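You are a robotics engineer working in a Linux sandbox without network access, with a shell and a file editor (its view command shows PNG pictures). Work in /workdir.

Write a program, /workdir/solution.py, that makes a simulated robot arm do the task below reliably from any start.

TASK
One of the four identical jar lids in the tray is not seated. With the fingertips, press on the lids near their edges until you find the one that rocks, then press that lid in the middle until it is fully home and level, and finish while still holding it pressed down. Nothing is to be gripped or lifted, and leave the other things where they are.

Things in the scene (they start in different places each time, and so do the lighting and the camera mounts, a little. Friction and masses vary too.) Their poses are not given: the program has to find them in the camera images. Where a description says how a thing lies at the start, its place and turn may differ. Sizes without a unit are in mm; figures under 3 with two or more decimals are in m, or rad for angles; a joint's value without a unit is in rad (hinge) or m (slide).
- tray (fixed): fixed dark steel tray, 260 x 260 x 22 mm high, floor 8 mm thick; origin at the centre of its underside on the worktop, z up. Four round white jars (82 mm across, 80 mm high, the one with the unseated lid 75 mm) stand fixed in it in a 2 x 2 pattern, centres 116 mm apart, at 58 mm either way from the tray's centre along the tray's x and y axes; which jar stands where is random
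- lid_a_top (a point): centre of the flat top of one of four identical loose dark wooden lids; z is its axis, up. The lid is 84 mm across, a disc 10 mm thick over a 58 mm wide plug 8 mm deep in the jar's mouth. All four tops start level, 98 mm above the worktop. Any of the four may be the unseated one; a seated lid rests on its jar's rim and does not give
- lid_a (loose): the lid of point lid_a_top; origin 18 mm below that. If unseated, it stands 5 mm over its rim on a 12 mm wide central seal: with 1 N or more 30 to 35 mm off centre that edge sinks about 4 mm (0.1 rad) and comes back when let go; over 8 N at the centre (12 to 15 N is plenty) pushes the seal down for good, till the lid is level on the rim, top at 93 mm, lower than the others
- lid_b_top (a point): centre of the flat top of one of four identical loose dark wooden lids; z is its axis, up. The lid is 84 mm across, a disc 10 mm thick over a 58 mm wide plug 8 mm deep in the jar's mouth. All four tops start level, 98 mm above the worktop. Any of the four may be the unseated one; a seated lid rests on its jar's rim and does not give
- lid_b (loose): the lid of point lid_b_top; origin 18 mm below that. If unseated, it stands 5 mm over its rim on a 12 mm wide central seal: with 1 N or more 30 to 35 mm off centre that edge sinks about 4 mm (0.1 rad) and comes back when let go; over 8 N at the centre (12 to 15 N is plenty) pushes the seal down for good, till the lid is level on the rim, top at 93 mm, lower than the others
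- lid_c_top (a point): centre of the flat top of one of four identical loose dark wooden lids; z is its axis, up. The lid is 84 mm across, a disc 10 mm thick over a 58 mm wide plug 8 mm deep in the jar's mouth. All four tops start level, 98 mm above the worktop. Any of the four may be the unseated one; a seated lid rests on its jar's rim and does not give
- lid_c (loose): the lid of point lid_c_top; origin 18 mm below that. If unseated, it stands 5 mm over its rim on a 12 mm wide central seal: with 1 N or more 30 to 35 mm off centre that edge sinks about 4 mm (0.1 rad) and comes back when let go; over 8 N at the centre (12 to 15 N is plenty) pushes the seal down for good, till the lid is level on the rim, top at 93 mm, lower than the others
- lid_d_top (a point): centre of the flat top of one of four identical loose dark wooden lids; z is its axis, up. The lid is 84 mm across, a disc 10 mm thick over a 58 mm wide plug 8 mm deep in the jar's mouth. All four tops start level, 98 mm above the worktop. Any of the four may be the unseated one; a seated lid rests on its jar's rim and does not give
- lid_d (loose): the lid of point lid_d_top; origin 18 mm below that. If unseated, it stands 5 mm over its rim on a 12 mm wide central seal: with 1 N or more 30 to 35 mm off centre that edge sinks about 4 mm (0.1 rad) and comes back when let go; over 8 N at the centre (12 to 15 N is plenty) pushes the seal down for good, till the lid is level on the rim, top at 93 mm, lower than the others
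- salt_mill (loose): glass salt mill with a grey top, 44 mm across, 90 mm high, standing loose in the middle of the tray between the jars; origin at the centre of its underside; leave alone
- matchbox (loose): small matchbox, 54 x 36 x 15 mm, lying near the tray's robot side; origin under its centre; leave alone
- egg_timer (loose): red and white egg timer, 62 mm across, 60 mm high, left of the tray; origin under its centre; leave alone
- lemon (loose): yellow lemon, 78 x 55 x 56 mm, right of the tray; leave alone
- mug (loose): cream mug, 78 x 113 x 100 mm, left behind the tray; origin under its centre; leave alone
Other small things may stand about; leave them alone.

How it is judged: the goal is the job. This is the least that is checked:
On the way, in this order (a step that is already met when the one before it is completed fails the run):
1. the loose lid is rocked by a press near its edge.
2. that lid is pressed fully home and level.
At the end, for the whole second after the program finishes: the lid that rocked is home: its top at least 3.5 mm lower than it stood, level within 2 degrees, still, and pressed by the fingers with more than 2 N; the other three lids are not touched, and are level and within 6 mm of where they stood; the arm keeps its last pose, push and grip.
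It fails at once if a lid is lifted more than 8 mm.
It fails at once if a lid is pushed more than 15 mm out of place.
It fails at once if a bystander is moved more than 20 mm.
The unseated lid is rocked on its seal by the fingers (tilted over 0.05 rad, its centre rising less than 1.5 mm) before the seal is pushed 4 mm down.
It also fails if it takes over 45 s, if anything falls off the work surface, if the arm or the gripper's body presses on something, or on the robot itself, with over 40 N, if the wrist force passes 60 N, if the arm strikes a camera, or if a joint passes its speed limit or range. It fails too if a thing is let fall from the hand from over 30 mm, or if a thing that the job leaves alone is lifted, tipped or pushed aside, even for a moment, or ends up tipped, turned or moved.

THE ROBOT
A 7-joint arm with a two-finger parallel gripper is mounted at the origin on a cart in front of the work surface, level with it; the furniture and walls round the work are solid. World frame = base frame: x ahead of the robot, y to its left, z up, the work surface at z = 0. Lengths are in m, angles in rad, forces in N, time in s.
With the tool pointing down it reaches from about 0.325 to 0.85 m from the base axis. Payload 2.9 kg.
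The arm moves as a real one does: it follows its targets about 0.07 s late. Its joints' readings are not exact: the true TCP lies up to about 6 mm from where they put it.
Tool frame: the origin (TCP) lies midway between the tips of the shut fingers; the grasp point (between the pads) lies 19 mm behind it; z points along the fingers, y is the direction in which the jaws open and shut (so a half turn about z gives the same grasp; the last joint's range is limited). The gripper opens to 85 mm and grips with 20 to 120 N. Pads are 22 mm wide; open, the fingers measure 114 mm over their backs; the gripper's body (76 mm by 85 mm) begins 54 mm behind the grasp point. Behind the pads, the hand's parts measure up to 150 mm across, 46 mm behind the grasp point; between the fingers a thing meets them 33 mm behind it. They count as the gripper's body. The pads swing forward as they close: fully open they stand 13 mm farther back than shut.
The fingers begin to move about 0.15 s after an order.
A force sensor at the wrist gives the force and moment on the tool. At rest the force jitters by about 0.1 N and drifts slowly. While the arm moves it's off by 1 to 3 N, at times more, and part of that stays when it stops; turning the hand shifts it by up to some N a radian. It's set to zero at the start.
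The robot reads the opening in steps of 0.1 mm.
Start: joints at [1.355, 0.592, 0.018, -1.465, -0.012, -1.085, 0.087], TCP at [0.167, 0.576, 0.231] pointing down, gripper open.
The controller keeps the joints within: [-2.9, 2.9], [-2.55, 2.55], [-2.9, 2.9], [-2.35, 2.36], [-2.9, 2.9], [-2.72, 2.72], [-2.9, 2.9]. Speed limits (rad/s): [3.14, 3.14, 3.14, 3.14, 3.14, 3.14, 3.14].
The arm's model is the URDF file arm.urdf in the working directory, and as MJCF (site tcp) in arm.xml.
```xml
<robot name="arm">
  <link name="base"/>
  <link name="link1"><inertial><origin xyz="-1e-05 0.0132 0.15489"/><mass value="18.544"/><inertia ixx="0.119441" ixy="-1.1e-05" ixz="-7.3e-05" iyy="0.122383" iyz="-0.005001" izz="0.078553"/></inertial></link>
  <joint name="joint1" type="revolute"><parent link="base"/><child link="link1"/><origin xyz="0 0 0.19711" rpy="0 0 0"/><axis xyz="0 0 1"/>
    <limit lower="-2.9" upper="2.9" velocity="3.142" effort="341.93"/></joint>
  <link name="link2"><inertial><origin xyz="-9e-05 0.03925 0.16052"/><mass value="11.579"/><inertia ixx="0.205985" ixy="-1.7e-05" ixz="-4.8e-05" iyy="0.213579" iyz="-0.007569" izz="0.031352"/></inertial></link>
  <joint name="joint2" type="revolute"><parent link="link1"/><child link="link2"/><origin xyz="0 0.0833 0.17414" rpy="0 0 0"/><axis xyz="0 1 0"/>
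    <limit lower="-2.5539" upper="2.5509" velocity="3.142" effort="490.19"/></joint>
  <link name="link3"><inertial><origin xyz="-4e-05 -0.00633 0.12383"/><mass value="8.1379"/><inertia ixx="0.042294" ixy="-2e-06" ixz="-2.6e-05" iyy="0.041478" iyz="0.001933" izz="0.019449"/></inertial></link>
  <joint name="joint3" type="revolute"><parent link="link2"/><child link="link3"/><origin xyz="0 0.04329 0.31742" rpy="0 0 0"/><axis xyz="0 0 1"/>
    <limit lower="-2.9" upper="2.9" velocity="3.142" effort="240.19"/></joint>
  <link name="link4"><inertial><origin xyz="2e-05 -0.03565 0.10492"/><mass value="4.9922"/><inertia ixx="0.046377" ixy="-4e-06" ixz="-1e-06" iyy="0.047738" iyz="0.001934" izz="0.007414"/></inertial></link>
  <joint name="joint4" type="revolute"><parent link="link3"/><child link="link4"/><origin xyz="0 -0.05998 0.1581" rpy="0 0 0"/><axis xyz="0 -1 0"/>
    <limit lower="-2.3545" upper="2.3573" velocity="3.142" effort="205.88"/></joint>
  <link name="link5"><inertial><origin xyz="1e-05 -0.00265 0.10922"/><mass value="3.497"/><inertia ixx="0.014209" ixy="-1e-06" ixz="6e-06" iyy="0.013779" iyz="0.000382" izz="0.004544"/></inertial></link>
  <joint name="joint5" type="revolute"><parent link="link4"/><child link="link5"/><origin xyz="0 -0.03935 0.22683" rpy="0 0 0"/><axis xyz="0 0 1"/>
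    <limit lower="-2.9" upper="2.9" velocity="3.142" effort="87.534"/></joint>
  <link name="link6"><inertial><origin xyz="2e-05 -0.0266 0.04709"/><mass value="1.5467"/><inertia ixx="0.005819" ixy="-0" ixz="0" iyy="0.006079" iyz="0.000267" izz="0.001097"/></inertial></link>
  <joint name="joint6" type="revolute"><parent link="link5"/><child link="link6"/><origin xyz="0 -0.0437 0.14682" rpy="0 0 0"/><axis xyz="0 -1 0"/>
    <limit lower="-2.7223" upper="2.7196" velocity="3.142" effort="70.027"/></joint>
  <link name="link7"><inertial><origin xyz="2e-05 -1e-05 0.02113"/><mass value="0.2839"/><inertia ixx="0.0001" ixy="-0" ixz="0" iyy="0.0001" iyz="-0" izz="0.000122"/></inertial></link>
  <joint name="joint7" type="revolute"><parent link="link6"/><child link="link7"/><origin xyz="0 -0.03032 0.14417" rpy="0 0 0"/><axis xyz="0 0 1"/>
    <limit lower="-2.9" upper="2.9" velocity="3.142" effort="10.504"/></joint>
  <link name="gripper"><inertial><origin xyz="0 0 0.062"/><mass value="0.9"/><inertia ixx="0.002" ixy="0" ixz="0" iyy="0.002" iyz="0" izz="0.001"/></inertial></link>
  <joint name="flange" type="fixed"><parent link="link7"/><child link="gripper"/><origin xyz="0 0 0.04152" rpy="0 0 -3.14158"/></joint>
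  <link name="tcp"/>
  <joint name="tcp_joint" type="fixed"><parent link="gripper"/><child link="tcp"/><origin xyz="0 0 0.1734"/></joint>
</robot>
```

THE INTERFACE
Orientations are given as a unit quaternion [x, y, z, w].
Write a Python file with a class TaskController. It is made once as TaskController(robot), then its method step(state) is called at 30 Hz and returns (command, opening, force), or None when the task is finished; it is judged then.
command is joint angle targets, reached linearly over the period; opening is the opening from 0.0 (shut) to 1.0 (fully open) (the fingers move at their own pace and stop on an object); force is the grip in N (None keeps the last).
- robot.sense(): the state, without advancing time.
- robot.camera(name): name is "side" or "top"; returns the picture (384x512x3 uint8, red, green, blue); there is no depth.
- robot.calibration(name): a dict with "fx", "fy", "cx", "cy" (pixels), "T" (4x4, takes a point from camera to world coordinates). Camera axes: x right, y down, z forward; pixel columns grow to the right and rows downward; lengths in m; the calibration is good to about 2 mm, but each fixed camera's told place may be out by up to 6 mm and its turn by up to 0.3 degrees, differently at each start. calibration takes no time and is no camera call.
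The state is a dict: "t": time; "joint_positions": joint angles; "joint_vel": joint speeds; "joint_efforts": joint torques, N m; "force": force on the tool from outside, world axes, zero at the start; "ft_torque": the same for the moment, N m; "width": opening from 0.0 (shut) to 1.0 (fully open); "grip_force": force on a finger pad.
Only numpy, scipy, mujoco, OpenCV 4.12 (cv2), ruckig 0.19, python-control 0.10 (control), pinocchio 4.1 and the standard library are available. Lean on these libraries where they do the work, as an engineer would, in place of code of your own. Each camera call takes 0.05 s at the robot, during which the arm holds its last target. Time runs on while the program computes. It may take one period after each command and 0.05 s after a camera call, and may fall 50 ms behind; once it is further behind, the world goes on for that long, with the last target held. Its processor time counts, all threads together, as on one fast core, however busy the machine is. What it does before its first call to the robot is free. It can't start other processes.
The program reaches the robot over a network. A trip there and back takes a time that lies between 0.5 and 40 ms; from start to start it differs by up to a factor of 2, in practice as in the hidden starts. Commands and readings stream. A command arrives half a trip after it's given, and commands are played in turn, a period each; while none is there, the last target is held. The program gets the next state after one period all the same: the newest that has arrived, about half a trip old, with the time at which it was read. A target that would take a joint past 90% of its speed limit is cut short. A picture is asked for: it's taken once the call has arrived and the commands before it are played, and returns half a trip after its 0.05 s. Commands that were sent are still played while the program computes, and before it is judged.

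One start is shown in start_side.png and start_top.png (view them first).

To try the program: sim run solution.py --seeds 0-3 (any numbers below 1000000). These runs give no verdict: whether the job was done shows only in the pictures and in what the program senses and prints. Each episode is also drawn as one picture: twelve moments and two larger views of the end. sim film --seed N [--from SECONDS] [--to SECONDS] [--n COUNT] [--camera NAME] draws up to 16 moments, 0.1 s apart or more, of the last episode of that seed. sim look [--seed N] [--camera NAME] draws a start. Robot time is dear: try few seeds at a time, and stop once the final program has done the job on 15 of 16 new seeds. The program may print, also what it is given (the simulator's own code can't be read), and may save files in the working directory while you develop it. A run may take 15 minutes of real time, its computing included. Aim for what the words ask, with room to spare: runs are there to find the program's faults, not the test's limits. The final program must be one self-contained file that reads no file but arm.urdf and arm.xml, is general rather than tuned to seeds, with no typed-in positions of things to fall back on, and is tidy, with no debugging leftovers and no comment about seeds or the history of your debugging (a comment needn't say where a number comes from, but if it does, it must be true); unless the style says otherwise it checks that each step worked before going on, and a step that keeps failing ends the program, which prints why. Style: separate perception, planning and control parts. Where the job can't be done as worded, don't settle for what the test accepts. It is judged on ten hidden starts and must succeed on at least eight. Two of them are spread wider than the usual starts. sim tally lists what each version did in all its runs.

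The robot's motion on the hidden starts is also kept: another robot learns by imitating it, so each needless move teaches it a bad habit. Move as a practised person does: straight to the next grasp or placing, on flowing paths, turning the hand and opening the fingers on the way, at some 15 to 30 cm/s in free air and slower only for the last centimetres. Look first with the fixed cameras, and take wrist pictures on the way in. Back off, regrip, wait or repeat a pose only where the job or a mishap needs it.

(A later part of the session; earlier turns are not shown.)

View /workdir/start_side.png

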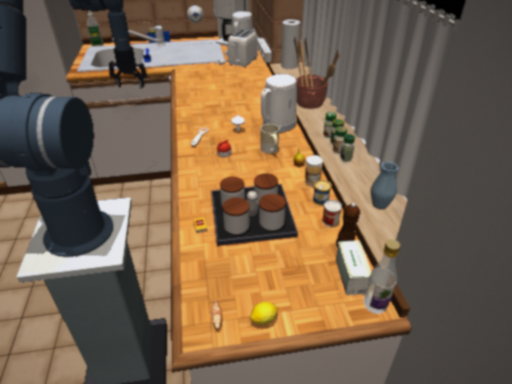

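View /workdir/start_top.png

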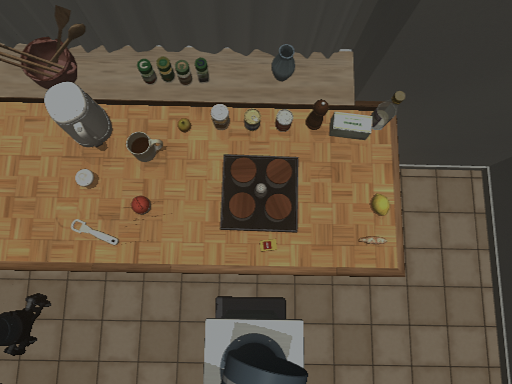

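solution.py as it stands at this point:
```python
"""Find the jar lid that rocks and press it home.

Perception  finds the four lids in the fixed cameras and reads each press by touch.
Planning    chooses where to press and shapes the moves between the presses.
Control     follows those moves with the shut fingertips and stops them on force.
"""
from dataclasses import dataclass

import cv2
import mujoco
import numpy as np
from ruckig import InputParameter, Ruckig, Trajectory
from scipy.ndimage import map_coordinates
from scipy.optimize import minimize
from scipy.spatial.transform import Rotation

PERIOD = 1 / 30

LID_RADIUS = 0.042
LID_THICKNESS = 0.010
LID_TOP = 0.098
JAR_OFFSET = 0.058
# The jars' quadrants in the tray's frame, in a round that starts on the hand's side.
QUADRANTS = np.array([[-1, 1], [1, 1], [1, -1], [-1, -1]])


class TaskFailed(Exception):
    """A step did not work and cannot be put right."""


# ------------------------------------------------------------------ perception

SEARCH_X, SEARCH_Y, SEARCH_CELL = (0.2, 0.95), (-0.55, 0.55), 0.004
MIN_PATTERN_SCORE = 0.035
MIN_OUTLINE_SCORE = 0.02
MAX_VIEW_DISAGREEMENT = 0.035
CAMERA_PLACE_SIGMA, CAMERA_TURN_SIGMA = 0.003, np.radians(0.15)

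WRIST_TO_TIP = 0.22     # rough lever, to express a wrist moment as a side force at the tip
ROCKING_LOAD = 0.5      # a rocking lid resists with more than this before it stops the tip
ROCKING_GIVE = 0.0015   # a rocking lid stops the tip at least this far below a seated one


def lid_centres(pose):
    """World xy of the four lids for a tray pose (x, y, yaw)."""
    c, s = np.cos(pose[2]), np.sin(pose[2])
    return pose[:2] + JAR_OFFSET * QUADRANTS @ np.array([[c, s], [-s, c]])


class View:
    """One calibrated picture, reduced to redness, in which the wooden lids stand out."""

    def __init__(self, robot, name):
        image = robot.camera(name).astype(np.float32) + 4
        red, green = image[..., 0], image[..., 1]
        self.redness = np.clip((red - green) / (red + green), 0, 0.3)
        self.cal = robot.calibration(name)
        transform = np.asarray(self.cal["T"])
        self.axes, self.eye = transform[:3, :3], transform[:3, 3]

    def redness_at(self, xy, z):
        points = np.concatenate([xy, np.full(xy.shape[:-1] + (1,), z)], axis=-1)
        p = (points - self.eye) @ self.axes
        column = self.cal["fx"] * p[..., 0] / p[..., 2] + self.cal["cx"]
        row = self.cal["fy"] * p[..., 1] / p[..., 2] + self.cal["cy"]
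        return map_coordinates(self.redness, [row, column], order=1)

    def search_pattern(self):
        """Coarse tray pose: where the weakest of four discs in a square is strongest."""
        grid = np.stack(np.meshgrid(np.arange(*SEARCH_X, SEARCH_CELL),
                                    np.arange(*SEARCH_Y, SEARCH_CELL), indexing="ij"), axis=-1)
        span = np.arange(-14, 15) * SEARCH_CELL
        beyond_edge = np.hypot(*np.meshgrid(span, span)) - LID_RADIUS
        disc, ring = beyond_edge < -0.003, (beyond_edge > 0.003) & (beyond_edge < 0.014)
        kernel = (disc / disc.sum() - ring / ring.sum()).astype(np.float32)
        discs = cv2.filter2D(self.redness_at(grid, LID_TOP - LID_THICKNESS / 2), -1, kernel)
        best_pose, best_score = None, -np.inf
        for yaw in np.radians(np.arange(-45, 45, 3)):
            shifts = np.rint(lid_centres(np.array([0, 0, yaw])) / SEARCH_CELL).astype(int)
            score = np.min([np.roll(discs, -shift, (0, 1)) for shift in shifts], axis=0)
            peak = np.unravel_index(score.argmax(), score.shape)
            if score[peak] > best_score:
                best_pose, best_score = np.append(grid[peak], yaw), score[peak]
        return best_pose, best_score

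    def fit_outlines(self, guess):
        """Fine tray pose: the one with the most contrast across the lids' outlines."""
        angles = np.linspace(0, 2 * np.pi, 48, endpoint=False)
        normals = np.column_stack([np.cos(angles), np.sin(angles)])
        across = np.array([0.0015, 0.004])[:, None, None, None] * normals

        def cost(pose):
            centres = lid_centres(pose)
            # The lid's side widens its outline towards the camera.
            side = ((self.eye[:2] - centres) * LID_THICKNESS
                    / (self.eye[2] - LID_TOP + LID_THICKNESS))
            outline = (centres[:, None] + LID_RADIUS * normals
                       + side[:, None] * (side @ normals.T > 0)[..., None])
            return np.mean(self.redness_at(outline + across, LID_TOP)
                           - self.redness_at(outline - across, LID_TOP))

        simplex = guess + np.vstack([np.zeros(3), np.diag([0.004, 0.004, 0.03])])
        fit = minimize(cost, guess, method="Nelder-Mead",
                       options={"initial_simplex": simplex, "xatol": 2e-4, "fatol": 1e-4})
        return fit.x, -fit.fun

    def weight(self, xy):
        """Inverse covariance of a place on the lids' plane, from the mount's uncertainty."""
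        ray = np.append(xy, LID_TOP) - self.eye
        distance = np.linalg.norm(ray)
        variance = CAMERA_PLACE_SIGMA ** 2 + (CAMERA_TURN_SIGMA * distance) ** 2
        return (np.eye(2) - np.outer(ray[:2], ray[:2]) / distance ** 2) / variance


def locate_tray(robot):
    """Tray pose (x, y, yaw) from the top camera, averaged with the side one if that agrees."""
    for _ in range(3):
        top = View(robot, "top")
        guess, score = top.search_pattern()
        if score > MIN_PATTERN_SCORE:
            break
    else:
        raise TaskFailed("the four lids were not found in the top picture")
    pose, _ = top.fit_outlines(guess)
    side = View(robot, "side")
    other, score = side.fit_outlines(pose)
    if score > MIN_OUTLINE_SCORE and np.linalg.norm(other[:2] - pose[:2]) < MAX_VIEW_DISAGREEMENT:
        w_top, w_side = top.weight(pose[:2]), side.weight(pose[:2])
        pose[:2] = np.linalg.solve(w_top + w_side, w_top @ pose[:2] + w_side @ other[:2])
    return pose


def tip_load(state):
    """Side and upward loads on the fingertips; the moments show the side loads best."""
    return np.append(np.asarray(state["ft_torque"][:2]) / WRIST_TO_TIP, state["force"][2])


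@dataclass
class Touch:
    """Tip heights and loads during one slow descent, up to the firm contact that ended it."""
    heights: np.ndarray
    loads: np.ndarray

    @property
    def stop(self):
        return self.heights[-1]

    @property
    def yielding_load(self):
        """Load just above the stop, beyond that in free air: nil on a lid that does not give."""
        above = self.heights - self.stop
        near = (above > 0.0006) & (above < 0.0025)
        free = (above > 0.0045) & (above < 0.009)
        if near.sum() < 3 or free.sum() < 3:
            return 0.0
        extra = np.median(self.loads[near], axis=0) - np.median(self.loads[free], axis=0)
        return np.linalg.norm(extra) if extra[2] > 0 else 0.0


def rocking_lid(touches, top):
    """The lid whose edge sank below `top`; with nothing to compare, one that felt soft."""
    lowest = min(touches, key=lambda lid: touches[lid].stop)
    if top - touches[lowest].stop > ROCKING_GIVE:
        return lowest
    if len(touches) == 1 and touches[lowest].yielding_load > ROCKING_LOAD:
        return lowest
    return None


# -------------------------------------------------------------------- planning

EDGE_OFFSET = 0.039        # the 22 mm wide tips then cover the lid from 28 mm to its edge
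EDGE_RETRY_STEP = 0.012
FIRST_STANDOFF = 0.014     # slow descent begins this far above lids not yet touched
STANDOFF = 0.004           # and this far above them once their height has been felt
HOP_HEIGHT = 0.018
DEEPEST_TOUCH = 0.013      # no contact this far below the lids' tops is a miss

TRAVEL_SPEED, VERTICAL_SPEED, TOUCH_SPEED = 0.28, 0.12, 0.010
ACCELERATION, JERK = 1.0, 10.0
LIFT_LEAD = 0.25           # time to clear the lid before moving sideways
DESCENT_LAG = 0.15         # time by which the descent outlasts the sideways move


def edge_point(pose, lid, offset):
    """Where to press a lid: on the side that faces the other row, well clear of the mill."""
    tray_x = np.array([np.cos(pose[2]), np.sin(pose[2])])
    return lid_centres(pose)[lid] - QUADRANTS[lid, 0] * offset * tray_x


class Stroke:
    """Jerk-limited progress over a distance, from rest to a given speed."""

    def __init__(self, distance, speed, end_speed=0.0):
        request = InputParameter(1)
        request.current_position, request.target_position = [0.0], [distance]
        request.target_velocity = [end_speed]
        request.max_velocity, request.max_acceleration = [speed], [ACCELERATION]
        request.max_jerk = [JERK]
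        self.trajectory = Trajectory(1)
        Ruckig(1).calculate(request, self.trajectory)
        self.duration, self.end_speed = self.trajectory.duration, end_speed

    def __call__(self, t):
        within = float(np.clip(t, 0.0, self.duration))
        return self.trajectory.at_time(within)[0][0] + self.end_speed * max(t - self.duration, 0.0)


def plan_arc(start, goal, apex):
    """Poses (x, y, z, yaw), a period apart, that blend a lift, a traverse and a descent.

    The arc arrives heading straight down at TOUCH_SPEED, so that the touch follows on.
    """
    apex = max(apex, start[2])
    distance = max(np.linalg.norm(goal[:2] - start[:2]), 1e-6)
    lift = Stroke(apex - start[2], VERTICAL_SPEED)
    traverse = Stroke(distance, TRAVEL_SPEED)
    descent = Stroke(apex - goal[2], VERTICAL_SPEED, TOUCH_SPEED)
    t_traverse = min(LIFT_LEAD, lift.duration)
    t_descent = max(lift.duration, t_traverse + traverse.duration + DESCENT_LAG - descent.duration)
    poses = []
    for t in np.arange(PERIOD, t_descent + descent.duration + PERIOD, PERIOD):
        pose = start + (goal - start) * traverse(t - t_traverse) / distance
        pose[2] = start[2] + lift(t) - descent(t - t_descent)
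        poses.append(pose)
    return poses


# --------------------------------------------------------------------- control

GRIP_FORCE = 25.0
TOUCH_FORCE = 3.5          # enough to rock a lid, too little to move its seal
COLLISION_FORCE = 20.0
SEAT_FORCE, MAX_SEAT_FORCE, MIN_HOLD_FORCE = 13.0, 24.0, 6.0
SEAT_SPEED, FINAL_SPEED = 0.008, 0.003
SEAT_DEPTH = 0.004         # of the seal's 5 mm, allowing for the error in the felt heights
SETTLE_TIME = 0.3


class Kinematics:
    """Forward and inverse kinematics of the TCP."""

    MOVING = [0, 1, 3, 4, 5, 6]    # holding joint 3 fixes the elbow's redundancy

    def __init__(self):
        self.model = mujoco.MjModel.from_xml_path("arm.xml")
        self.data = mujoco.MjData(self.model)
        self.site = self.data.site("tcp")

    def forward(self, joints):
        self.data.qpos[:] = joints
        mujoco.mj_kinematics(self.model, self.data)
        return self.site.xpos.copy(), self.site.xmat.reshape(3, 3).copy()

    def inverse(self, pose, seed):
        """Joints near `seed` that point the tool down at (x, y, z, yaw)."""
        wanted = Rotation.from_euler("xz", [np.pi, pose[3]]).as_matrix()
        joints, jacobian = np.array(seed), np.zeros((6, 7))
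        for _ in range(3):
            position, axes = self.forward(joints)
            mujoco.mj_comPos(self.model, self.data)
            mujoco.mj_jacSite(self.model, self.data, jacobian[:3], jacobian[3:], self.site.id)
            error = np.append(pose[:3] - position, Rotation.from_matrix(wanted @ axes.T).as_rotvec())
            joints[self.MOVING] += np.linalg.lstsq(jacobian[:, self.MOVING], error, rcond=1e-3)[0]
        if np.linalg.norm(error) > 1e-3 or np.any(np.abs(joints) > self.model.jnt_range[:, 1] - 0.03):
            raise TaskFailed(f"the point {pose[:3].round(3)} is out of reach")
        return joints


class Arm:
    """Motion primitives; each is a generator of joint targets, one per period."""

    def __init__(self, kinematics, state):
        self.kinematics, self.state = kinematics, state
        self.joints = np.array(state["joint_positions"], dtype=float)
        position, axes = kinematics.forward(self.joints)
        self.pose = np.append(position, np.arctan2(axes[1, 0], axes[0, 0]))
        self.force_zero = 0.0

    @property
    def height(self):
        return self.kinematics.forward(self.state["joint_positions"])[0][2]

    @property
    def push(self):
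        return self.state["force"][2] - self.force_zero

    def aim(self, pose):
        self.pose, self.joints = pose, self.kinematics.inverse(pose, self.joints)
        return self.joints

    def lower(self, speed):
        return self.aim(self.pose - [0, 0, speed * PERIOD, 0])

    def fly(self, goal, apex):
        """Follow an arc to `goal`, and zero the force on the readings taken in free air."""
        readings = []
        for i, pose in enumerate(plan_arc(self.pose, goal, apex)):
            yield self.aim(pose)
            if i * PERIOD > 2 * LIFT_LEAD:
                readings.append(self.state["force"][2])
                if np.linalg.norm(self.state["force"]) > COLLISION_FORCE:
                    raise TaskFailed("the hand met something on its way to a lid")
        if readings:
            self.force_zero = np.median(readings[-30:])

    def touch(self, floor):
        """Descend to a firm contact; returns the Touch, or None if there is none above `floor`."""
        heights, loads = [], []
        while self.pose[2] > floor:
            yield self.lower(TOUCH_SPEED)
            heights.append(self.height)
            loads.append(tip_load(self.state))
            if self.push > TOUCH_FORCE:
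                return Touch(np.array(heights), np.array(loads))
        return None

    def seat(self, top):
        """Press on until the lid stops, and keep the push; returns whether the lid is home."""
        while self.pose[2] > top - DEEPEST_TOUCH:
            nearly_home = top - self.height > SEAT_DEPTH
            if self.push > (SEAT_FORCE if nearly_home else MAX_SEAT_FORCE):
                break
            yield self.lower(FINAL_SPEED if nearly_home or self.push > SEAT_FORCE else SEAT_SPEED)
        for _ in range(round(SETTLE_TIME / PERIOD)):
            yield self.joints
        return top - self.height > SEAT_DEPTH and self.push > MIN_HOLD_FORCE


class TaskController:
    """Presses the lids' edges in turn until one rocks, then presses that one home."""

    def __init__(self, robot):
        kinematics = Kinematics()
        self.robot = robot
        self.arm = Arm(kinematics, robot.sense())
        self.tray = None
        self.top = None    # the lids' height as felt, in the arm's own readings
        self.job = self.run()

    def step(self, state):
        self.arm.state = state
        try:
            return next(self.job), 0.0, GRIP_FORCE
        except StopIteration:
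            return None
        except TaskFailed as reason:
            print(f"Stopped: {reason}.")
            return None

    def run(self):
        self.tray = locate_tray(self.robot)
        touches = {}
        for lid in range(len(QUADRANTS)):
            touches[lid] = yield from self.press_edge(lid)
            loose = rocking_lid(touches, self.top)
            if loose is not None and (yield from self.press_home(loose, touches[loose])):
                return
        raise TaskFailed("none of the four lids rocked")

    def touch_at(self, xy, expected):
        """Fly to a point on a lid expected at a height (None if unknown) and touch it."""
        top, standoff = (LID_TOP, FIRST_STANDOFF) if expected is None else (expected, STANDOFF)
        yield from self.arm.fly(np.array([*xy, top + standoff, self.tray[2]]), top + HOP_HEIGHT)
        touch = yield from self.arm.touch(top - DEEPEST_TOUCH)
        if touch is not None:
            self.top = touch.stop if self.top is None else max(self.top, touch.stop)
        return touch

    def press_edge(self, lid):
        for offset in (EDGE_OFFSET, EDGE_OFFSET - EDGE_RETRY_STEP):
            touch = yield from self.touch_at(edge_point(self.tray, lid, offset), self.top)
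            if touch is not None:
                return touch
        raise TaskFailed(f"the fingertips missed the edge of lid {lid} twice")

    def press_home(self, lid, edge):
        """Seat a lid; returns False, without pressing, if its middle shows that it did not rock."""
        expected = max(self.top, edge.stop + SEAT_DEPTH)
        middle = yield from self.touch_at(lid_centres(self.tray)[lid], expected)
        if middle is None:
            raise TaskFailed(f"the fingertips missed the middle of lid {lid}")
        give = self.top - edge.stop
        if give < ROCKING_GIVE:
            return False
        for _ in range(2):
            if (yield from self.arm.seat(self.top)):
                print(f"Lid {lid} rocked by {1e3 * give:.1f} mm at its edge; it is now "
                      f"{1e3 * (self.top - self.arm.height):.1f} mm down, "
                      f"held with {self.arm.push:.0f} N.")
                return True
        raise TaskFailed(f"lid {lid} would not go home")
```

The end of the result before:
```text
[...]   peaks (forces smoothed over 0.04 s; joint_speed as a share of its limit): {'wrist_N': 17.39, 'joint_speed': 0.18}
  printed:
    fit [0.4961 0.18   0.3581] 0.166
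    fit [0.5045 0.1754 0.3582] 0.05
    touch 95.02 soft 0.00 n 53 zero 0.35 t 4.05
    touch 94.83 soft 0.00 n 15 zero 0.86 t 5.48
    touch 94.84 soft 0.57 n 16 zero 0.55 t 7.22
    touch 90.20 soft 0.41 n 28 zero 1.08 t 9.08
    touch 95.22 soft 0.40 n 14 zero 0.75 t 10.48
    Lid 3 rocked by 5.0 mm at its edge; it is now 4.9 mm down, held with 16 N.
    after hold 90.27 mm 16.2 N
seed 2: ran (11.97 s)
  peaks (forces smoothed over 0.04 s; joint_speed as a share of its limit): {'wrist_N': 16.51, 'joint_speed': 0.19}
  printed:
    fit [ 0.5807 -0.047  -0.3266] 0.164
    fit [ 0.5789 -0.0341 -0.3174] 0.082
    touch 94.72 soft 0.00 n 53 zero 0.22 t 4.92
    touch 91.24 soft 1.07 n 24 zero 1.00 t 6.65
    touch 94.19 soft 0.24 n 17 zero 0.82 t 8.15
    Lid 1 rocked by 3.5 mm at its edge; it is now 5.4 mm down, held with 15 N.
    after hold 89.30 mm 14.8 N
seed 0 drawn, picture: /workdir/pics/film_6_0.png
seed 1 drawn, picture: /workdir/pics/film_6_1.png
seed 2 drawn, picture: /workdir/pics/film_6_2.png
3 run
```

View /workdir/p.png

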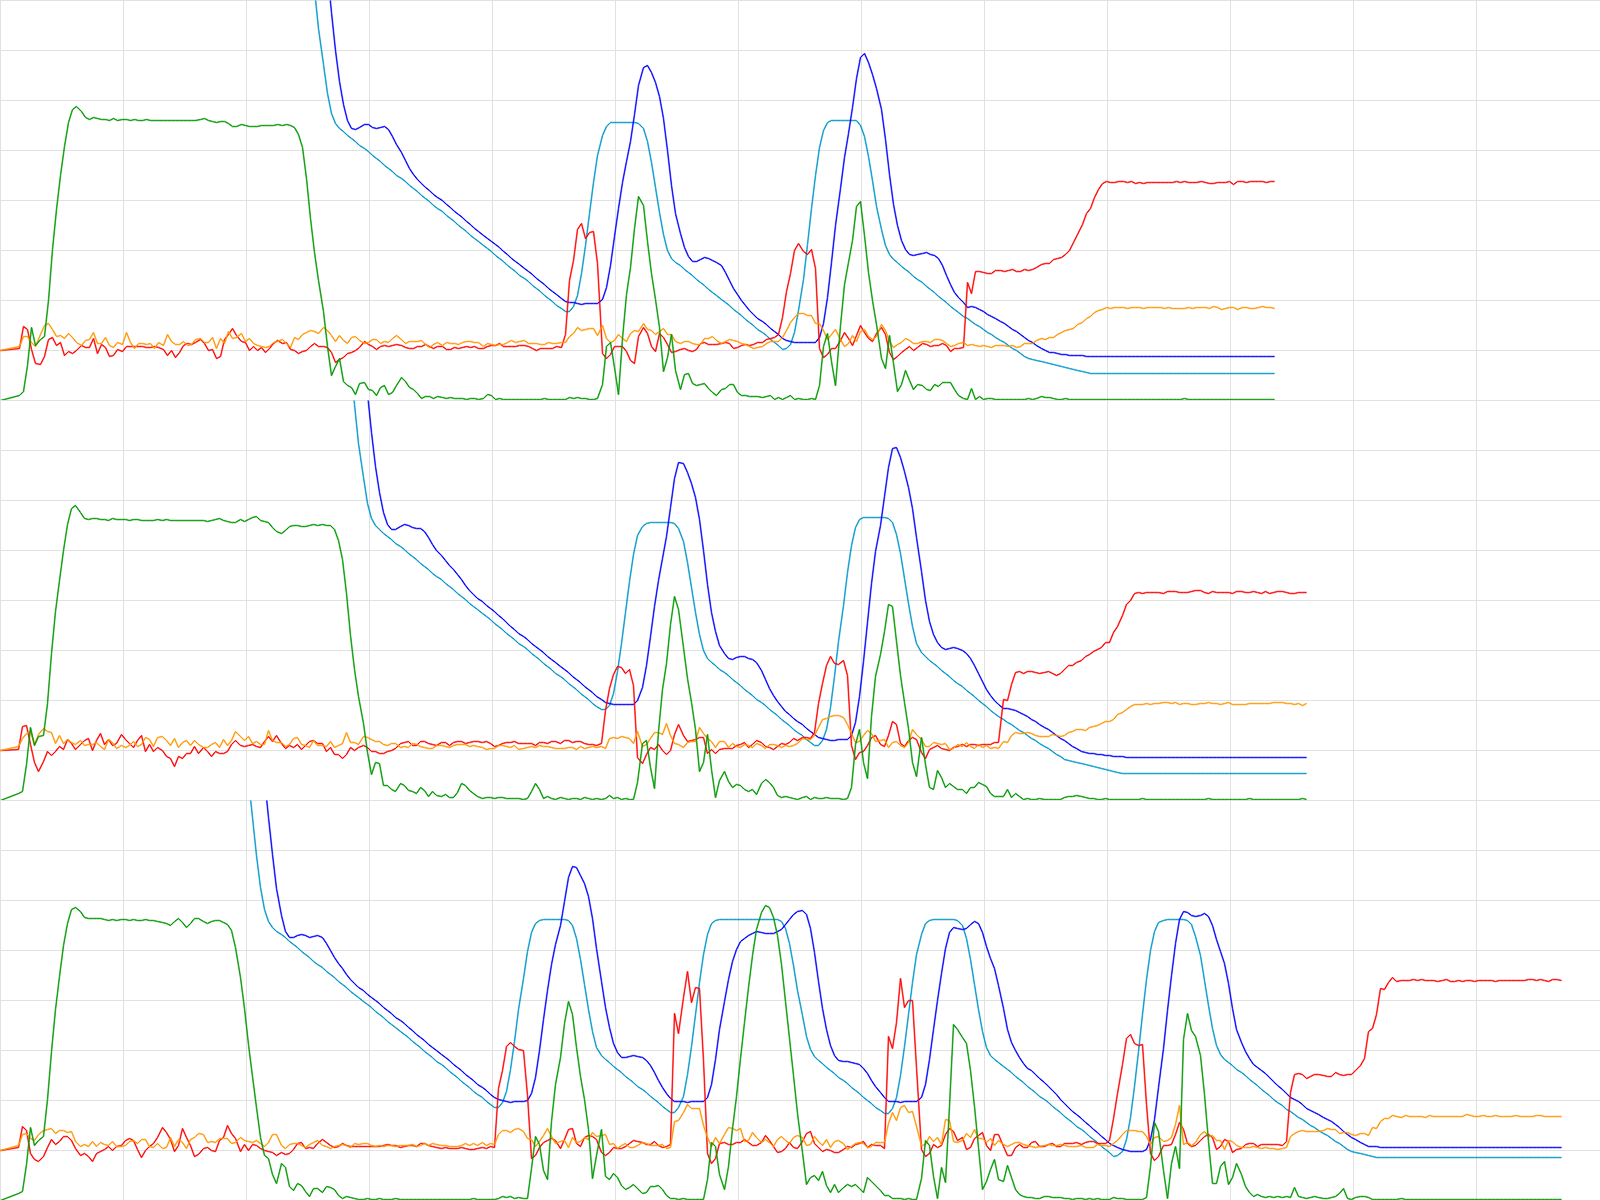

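```bash
cd /workdir; cat > show2.py <<'E'
import pickle,glob,numpy as np,cv2,sys
fs=sorted(glob.glob('log_*.pkl'))[-int(sys.argv[1]):]
o=[]
for f in fs:
    log,im=pickle.load(open(f,'rb'))
    im=(255*(im/255.)**.6).astype(np.uint8)
    o.append(cv2.resize(im[110:230,180:310,::-1],None,fx=4,fy=4,interpolation=cv2.INTER_CUBIC))
while len(o)%3:o.append(o[0]*0)
cv2.imwrite('z.png',np.vstack([np.hstack(o[i:i+3]) for i in range(0,len(o),3)]))
E
python show2.py 3; sim film --seed 1 --from 8.8 --to 9.4 --n 4 --camera side
```

View /workdir/z.png

```text
picture: /workdir/pics/part_0_1.png
```

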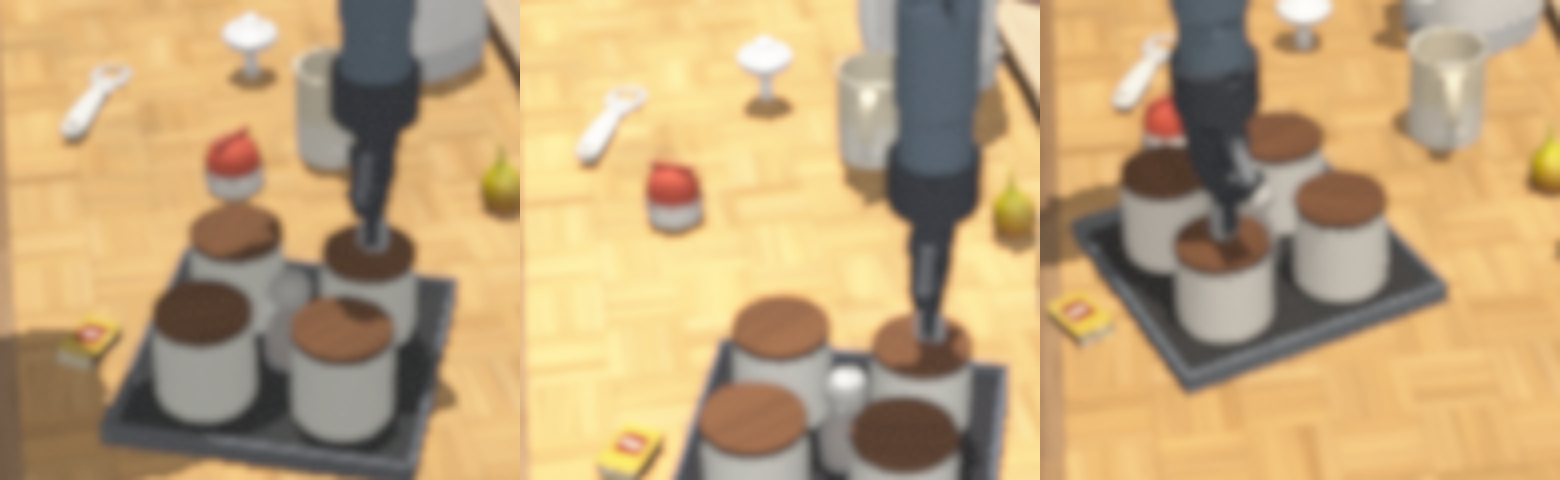

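```bash
cd /workdir; sed -i 's/free = (above > 0.0045) & (above < 0.009)/free = (above > 0.0055) \& (above < 0.010)/; s/^EDGE_OFFSET = 0.039 .*/EDGE_OFFSET = 0.038        # the 22 mm wide tips then cover the lid from 27 mm to its edge/; s/^STANDOFF = 0.004 /STANDOFF = 0.005 /' solution.py
python - <<'E'
s=open('dbg_tail.py').read()
s=s.replace("        return t\n","""        if t is not None and (e is None or s.top-t.stop>.0015):
            a=(t.heights-t.stop)*1e3
            print('   ',[tuple(np.median(t.loads[(a>k+.3)&(a<k+1.3)],axis=0).round(2).tolist()) for k in range(8) if ((a>k+.3)&(a<k+1.3)).any()])
        return t
""")
open('dbg_tail.py','w').write(s)
E
cat solution.py dbg_tail.py > dbg.py; sim run dbg.py --seeds 3-8; python show2.py 6
```

View /workdir/z.png

```text
seed 3: ran (13.62 s)
  peaks (forces smoothed over 0.04 s; joint_speed as a share of its limit): {'wrist_N': 16.25, 'joint_speed': 0.18}
  printed:
    fit [0.5619 0.0451 0.0679] 0.165
    fit [0.5646 0.0495 0.0662] 0.067
    touch 94.89 soft 0.15 n 53 zero 0.26 t 4.58
        [(-0.01, 0.04, 0.41), (-0.05, 0.07, 0.21), (-0.02, 0.05, 0.24), (-0.0, 0.05, 0.21), (-0.02, 0.04, 0.23), (0.03, 0.08, 0.17), (-0.01, 0.02, 0.14), (-0.02, 0.02, 0.25)]
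    touch 94.68 soft 0.00 n 18 zero 0.70 t 6.12
    touch 91.51 soft 3.05 n 27 zero 0.10 t 8.22
        [(-0.73, 3.16, 2.63), (-0.48, 1.92, 1.9), (-0.27, 0.75, 0.93), (0.04, 0.05, 0.32), (0.02, 0.05, 0.12), (-0.09, 0.07, 0.13), (0.15, 0.07, 0.1), (-0.09, 0.01, 0.23)]
    touch 94.42 soft 0.04 n 20 zero 0.46 t 9.82
    Lid 2 rocked by 3.4 mm at its edge; it is now 5.4 mm down, held with 15 N.
    after hold 89.45 mm 14.9 N
seed 4: ran (10.58 s)
  peaks (forces smoothed over 0.04 s; joint_speed as a share of its limit): {'wrist_N': 14.24, 'joint_speed': 0.19}
  printed:
    fit [ 0.5815 -0.099  -0.34  ] 0.174
    fit [ 0.586  -0.0988 -0.3352] 0.076
    touch 90.93 soft 0.69 n 65 zero 0.72 t 5.48
        [(-0.1, -0.5, 0.88), (-0.07, -0.44, 1.09), (-0.06, -0.34, 0.65), (0.03, -0.06, 0.35), (0.08, -0.0, 0.52), (0.08, -0.05, 0.56), (0.07, -0.03, 0.69), (0.05, 0.02, 0.3)]
    touch 94.86 soft 0.55 n 17 zero 0.39 t 6.98
    Lid 0 rocked by 3.9 mm at its edge; it is now 5.0 mm down, held with 13 N.
    after hold 89.89 mm 13.2 N
seed 5: ran (10.36 s)
  peaks (forces smoothed over 0.04 s; joint_speed as a share of its limit): {'wrist_N': 17.26, 'joint_speed': 0.17}
  printed:
    fit [ 0.6099  0.0438 -0.1737] 0.16
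    fit [ 0.6095  0.0556 -0.1697] 0.078
    touch 90.63 soft 0.61 n 66 zero 0.53 t 5.15
        [(-0.08, -0.67, 0.92), (-0.18, -0.59, 0.91), (-0.16, -0.56, 0.79), (-0.15, -0.29, 0.81), (-0.07, -0.13, 0.53), (-0.08, -0.1, 0.7), (-0.02, -0.09, 0.73), (-0.07, -0.01, 0.65)]
    touch 94.68 soft 0.52 n 17 zero 1.10 t 6.65
    Lid 0 rocked by 4.1 mm at its edge; it is now 5.0 mm down, held with 16 N.
    after hold 89.72 mm 15.6 N
seed 6: ran (12.31 s)
  peaks (forces smoothed over 0.04 s; joint_speed as a share of its limit): {'wrist_N': 16.84, 'joint_speed': 0.2}
  printed:
    fit [ 0.5706 -0.1124 -0.0982] 0.095
    fit [ 0.5745 -0.0989 -0.1021] 0.078
    touch 94.77 soft 0.00 n 54 zero 0.62 t 5.08
        [(-0.05, 0.04, 0.45), (-0.07, 0.06, 0.33), (-0.08, 0.03, 0.59), (-0.09, 0.02, 0.52), (-0.09, 0.04, 0.53), (-0.06, -0.0, 0.3), (-0.08, 0.04, 0.52), (-0.06, 0.03, 0.41)]
    touch 91.39 soft 3.07 n 27 zero 0.89 t 6.92
        [(0.53, 2.68, 2.85), (0.46, 2.2, 2.45), (0.14, 1.0, 1.1), (-0.09, 0.05, 0.28), (-0.05, 0.14, 0.13), (-0.07, 0.12, 0.43), (-0.08, 0.02, 0.88), (-0.05, -0.08, 0.75)]
    touch 94.14 soft 0.00 n 21 zero 0.88 t 8.55
    Lid 1 rocked by 3.4 mm at its edge; it is now 5.4 mm down, held with 15 N.
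    after hold 89.37 mm 15.3 N
seed 7: ran (10.15 s)
  peaks (forces smoothed over 0.04 s; joint_speed as a share of its limit): {'wrist_N': 16.42, 'joint_speed': 0.19}
  printed:
    fit [ 0.5468 -0.0013 -0.216 ] 0.182
    fit [ 0.541   0.0063 -0.2194] 0.081
    touch 90.96 soft 0.75 n 65 zero 0.43 t 5.08
        [(-0.14, -0.27, 1.21), (-0.08, -0.29, 1.03), (-0.06, -0.22, 0.84), (-0.08, -0.07, 0.49), (-0.01, 0.04, 0.44), (-0.06, 0.01, 0.28), (-0.05, 0.05, 0.44), (-0.03, 0.07, 0.26)]
    touch 95.00 soft 0.94 n 17 zero 0.55 t 6.58
    Lid 0 rocked by 4.0 mm at its edge; it is now 4.9 mm down, held with 16 N.
    after hold 90.13 mm 15.7 N
seed 8: ran (11.66 s)
  peaks (forces smoothed over 0.04 s; joint_speed as a share of its limit): {'wrist_N': 16.78, 'joint_speed': 0.18}
  printed:
    fit [0.5745 0.1531 0.2293] 0.189
    fit [0.577  0.1516 0.228 ] 0.056
    touch 94.71 soft 0.00 n 54 zero 0.17 t 4.35
        [(-0.02, 0.0, 0.2), (0.0, 0.03, 0.26), (-0.03, 0.03, 0.44), (0.02, 0.03, 0.27), (-0.03, 0.05, 0.31), (0.01, 0.0, 0.45), (0.0, 0.04, 0.41), (-0.04, 0.02, 0.43)]
    touch 91.20 soft 1.14 n 28 zero 0.75 t 6.22
        [(-0.19, 0.86, 1.27), (-0.17, 0.65, 1.15), (-0.06, 0.37, 0.98), (-0.01, 0.04, 0.34), (-0.04, 0.07, 0.07), (-0.09, 0.07, -0.09), (-0.03, -0.02, 0.33), (0.02, -0.04, 0.44)]
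    touch 94.22 soft 0.21 n 20 zero 1.02 t 7.82
    Lid 1 rocked by 3.5 mm at its edge; it is now 5.5 mm down, held with 15 N.
    after hold 89.25 mm 15.3 N
seed 3 drawn, picture: /workdir/pics/film_12_3.png
seed 4 drawn, picture: /workdir/pics/film_12_4.png
seed 5 drawn, picture: /workdir/pics/film_12_5.png
seed 6 drawn, picture: /workdir/pics/film_12_6.png
seed 7 drawn, picture: /workdir/pics/film_12_7.png
seed 8 drawn, picture: /workdir/pics/film_12_8.png
6 run
```

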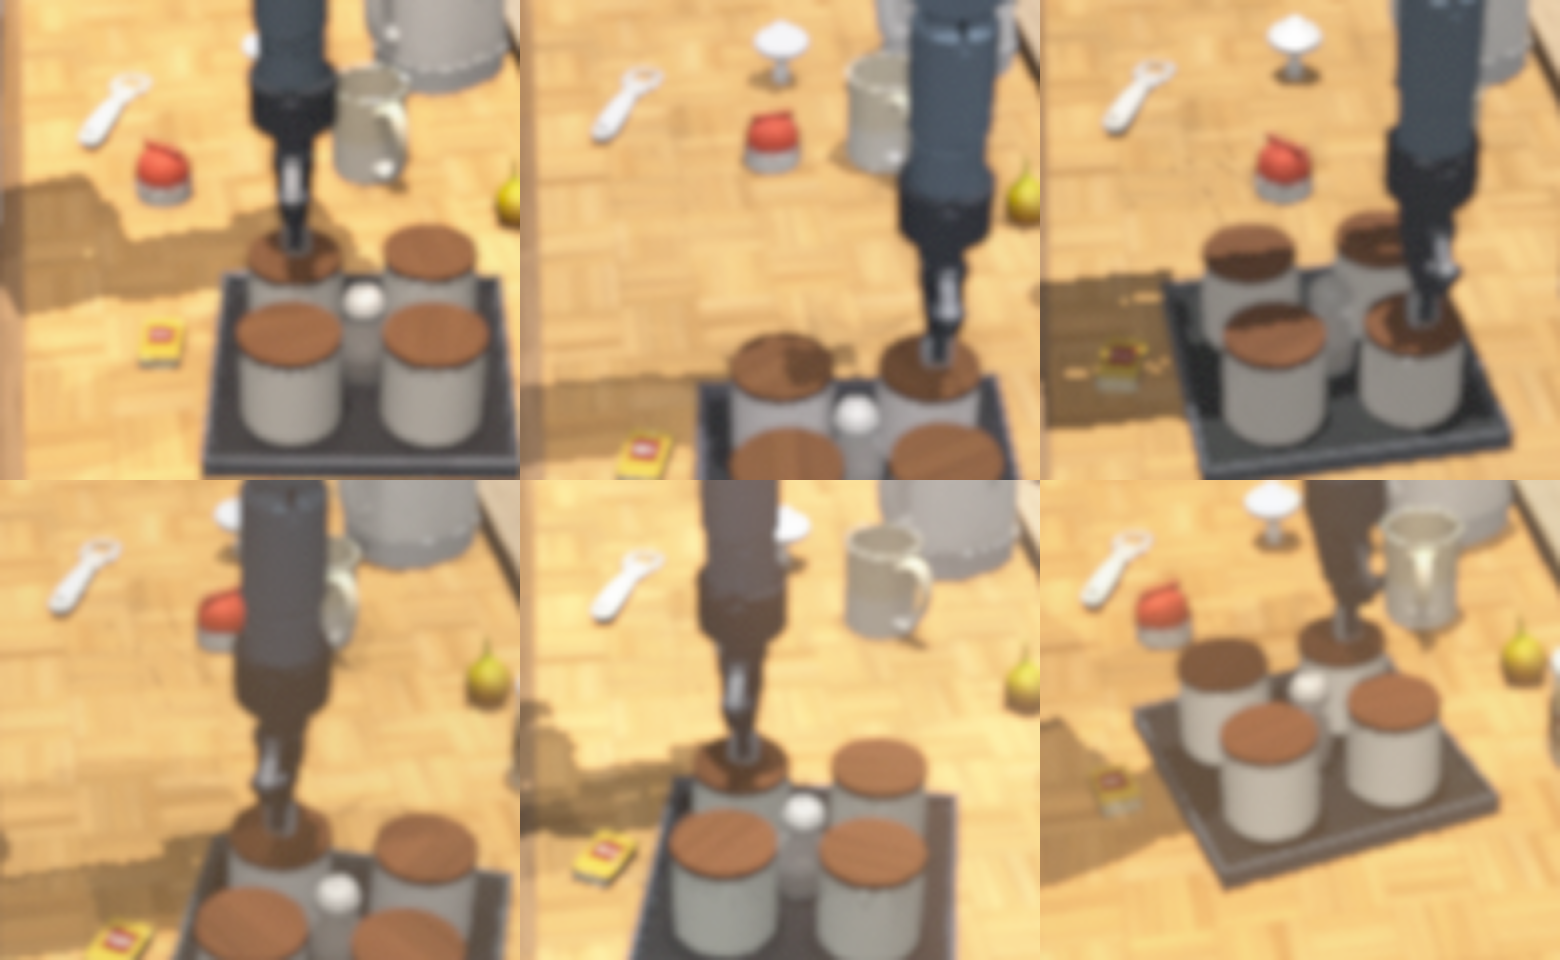

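```bash
cd /workdir; python - <<'E'
s=open('solution.py').read()
s=s.replace("        return np.linalg.norm(extra) if extra[2] > 0 else 0.0\n","        return np.linalg.norm([extra[0], extra[1], max(extra[2], 0.0)])\n")
s=s.replace("ROCKING_LOAD = 0.5      #","ROCKING_LOAD = 0.4      #")
open('solution.py','w').write(s)
E
cat > t3.py <<'E'
from solution import *
import pickle,glob
for f in sorted(glob.glob('log_*.pkl')):
    log,_=pickle.load(open(f,'rb'))
    z=np.array([l[2][2] for l in log]);L=np.array([tip_load(l[0]) for l in log])
    a=np.argmax(z<.113);b=a+np.argmax(L[a:,2]>4)
    print(round(z[b]*1e3,1),[round(Touch(z[a:k+1],L[a:k+1]).yielding_load,2) for k in (b,b-13,b-16,b-19)])
K=Kinematics();q0=[1.355, 0.6, 0.02, -1.47, -0.012, -1.085, 0.087];worst=0
for x in (.42,.55,.72):
  for y in (-.3,0,.35):
    for yaw in (-.8,.8):
      A=Arm(K,{'joint_positions':q0});P=np.array([x,y,yaw])
      try:
        for xy in [edge_point(P,i,.038) for i in range(4)]+list(lid_centres(P)):
          for p in plan_arc(A.pose,np.r_[xy,.1,yaw],.116):
            q=A.joints;worst=max(worst,abs(A.aim(p)-q).max()*30)
          for _ in range(40):A.lower(.01)
      except TaskFailed as e: print(P,e)
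print('max joint speed',worst)
E
python t3.py
(cat solution.py dbg_tail.py; echo "ROCKING_LOAD=99") > d1.py; sim run d1.py --seeds 7 | grep -v '\[('
(cat solution.py dbg_tail.py; echo "ROCKING_LOAD=-1") > d2.py; sim run d2.py --seeds 8 | grep -v '\[('
(cat solution.py dbg_tail.py; echo "EDGE_OFFSET=0.056") > d3.py; sim run d3.py --seeds 4 | grep -v '\[('
```

```text
94.7 [np.float64(0.02), np.float64(0.07), np.float64(0.04), np.float64(0.02)]
94.6 [np.float64(0.03), np.float64(0.03), np.float64(0.06), np.float64(0.04)]
95.0 [np.float64(0.02), np.float64(0.09), np.float64(0.06), np.float64(0.06)]
90.6 [np.float64(0.61), np.float64(0.31), np.float64(0.38), np.float64(0.46)]
94.8 [np.float64(0.03), np.float64(0.07), np.float64(0.16), np.float64(0.23)]
94.9 [np.float64(0.15), np.float64(0.12), np.float64(0.19), np.float64(0.17)]
90.9 [np.float64(0.69), np.float64(0.19), np.float64(0.42), np.float64(0.02)]
91.0 [np.float64(0.75), np.float64(0.18), np.float64(0.07), np.float64(0.03)]
94.7 [np.float64(0.03), np.float64(0.03), np.float64(0.03), np.float64(0.01)]
[ 0.42  0.   -0.8 ] the point [ 0.34  -0.     0.115] is out of reach
[0.42 0.   0.8 ] the point [ 0.339 -0.002  0.114] is out of reach
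[ 0.72 -0.3  -0.8 ] the point [ 0.796 -0.295  0.116] is out of reach
[ 0.72 -0.3   0.8 ] the point [ 0.796 -0.293  0.116] is out of reach
[ 0.72  0.35 -0.8 ] the point [0.74  0.407 0.128] is out of reach
[0.72 0.35 0.8 ] the point [0.739 0.413 0.116] is out of reach
max joint speed 9.731018443701219
seed 7: ran (11.52 s)
  peaks (forces smoothed over 0.04 s; joint_speed as a share of its limit): {'wrist_N': 19.87, 'joint_speed': 0.22}
  printed:
    fit [ 0.5468 -0.0013 -0.216 ] 0.182
    fit [ 0.541   0.0063 -0.2194] 0.081
    touch 90.96 soft 0.75 n 65 zero 0.43 t 5.08
    touch 94.62 soft 0.00 n 11 zero 0.84 t 6.38
    touch 95.00 soft 0.00 n 17 zero 0.79 t 8.05
    Lid 0 rocked by 4.0 mm at its edge; it is now 4.8 mm down, held with 13 N.
    after hold 90.15 mm 12.6 N
seed 7 drawn, picture: /workdir/pics/film_13_7.png
1 run
seed 8: ran (13.72 s)
  peaks (forces smoothed over 0.04 s; joint_speed as a share of its limit): {'wrist_N': 15.8, 'joint_speed': 0.24}
  printed:
    fit [0.5745 0.1531 0.2293] 0.189
    fit [0.577  0.1516 0.228 ] 0.056
    touch 94.71 soft 0.03 n 54 zero 0.17 t 4.35
    touch 94.95 soft 0.06 n 28 zero 0.61 t 6.22
    touch 91.19 soft 0.97 n 28 zero 0.64 t 8.25
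    touch 94.22 soft 0.24 n 20 zero 0.71 t 9.85
    Lid 1 rocked by 3.8 mm at its edge; it is now 5.7 mm down, held with 14 N.
    after hold 89.26 mm 14.4 N
seed 8 drawn, picture: /workdir/pics/film_14_8.png
1 run
seed 4: ran (14.22 s)
  peaks (forces smoothed over 0.04 s; joint_speed as a share of its limit): {'wrist_N': 17.41, 'joint_speed': 0.19}
  printed:
    fit [ 0.5815 -0.099  -0.34  ] 0.174
    fit [ 0.586  -0.0988 -0.3352] 0.076
    touch None
    touch 90.10 soft 0.63 n 67 zero 0.28 t 9.05
    touch 94.82 soft 0.50 n 16 zero 0.94 t 10.52
    Lid 0 rocked by 4.7 mm at its edge; it is now 5.0 mm down, held with 16 N.
    after hold 89.87 mm 16.2 N
seed 4 drawn, picture: /workdir/pics/film_15_4.png
1 run
```

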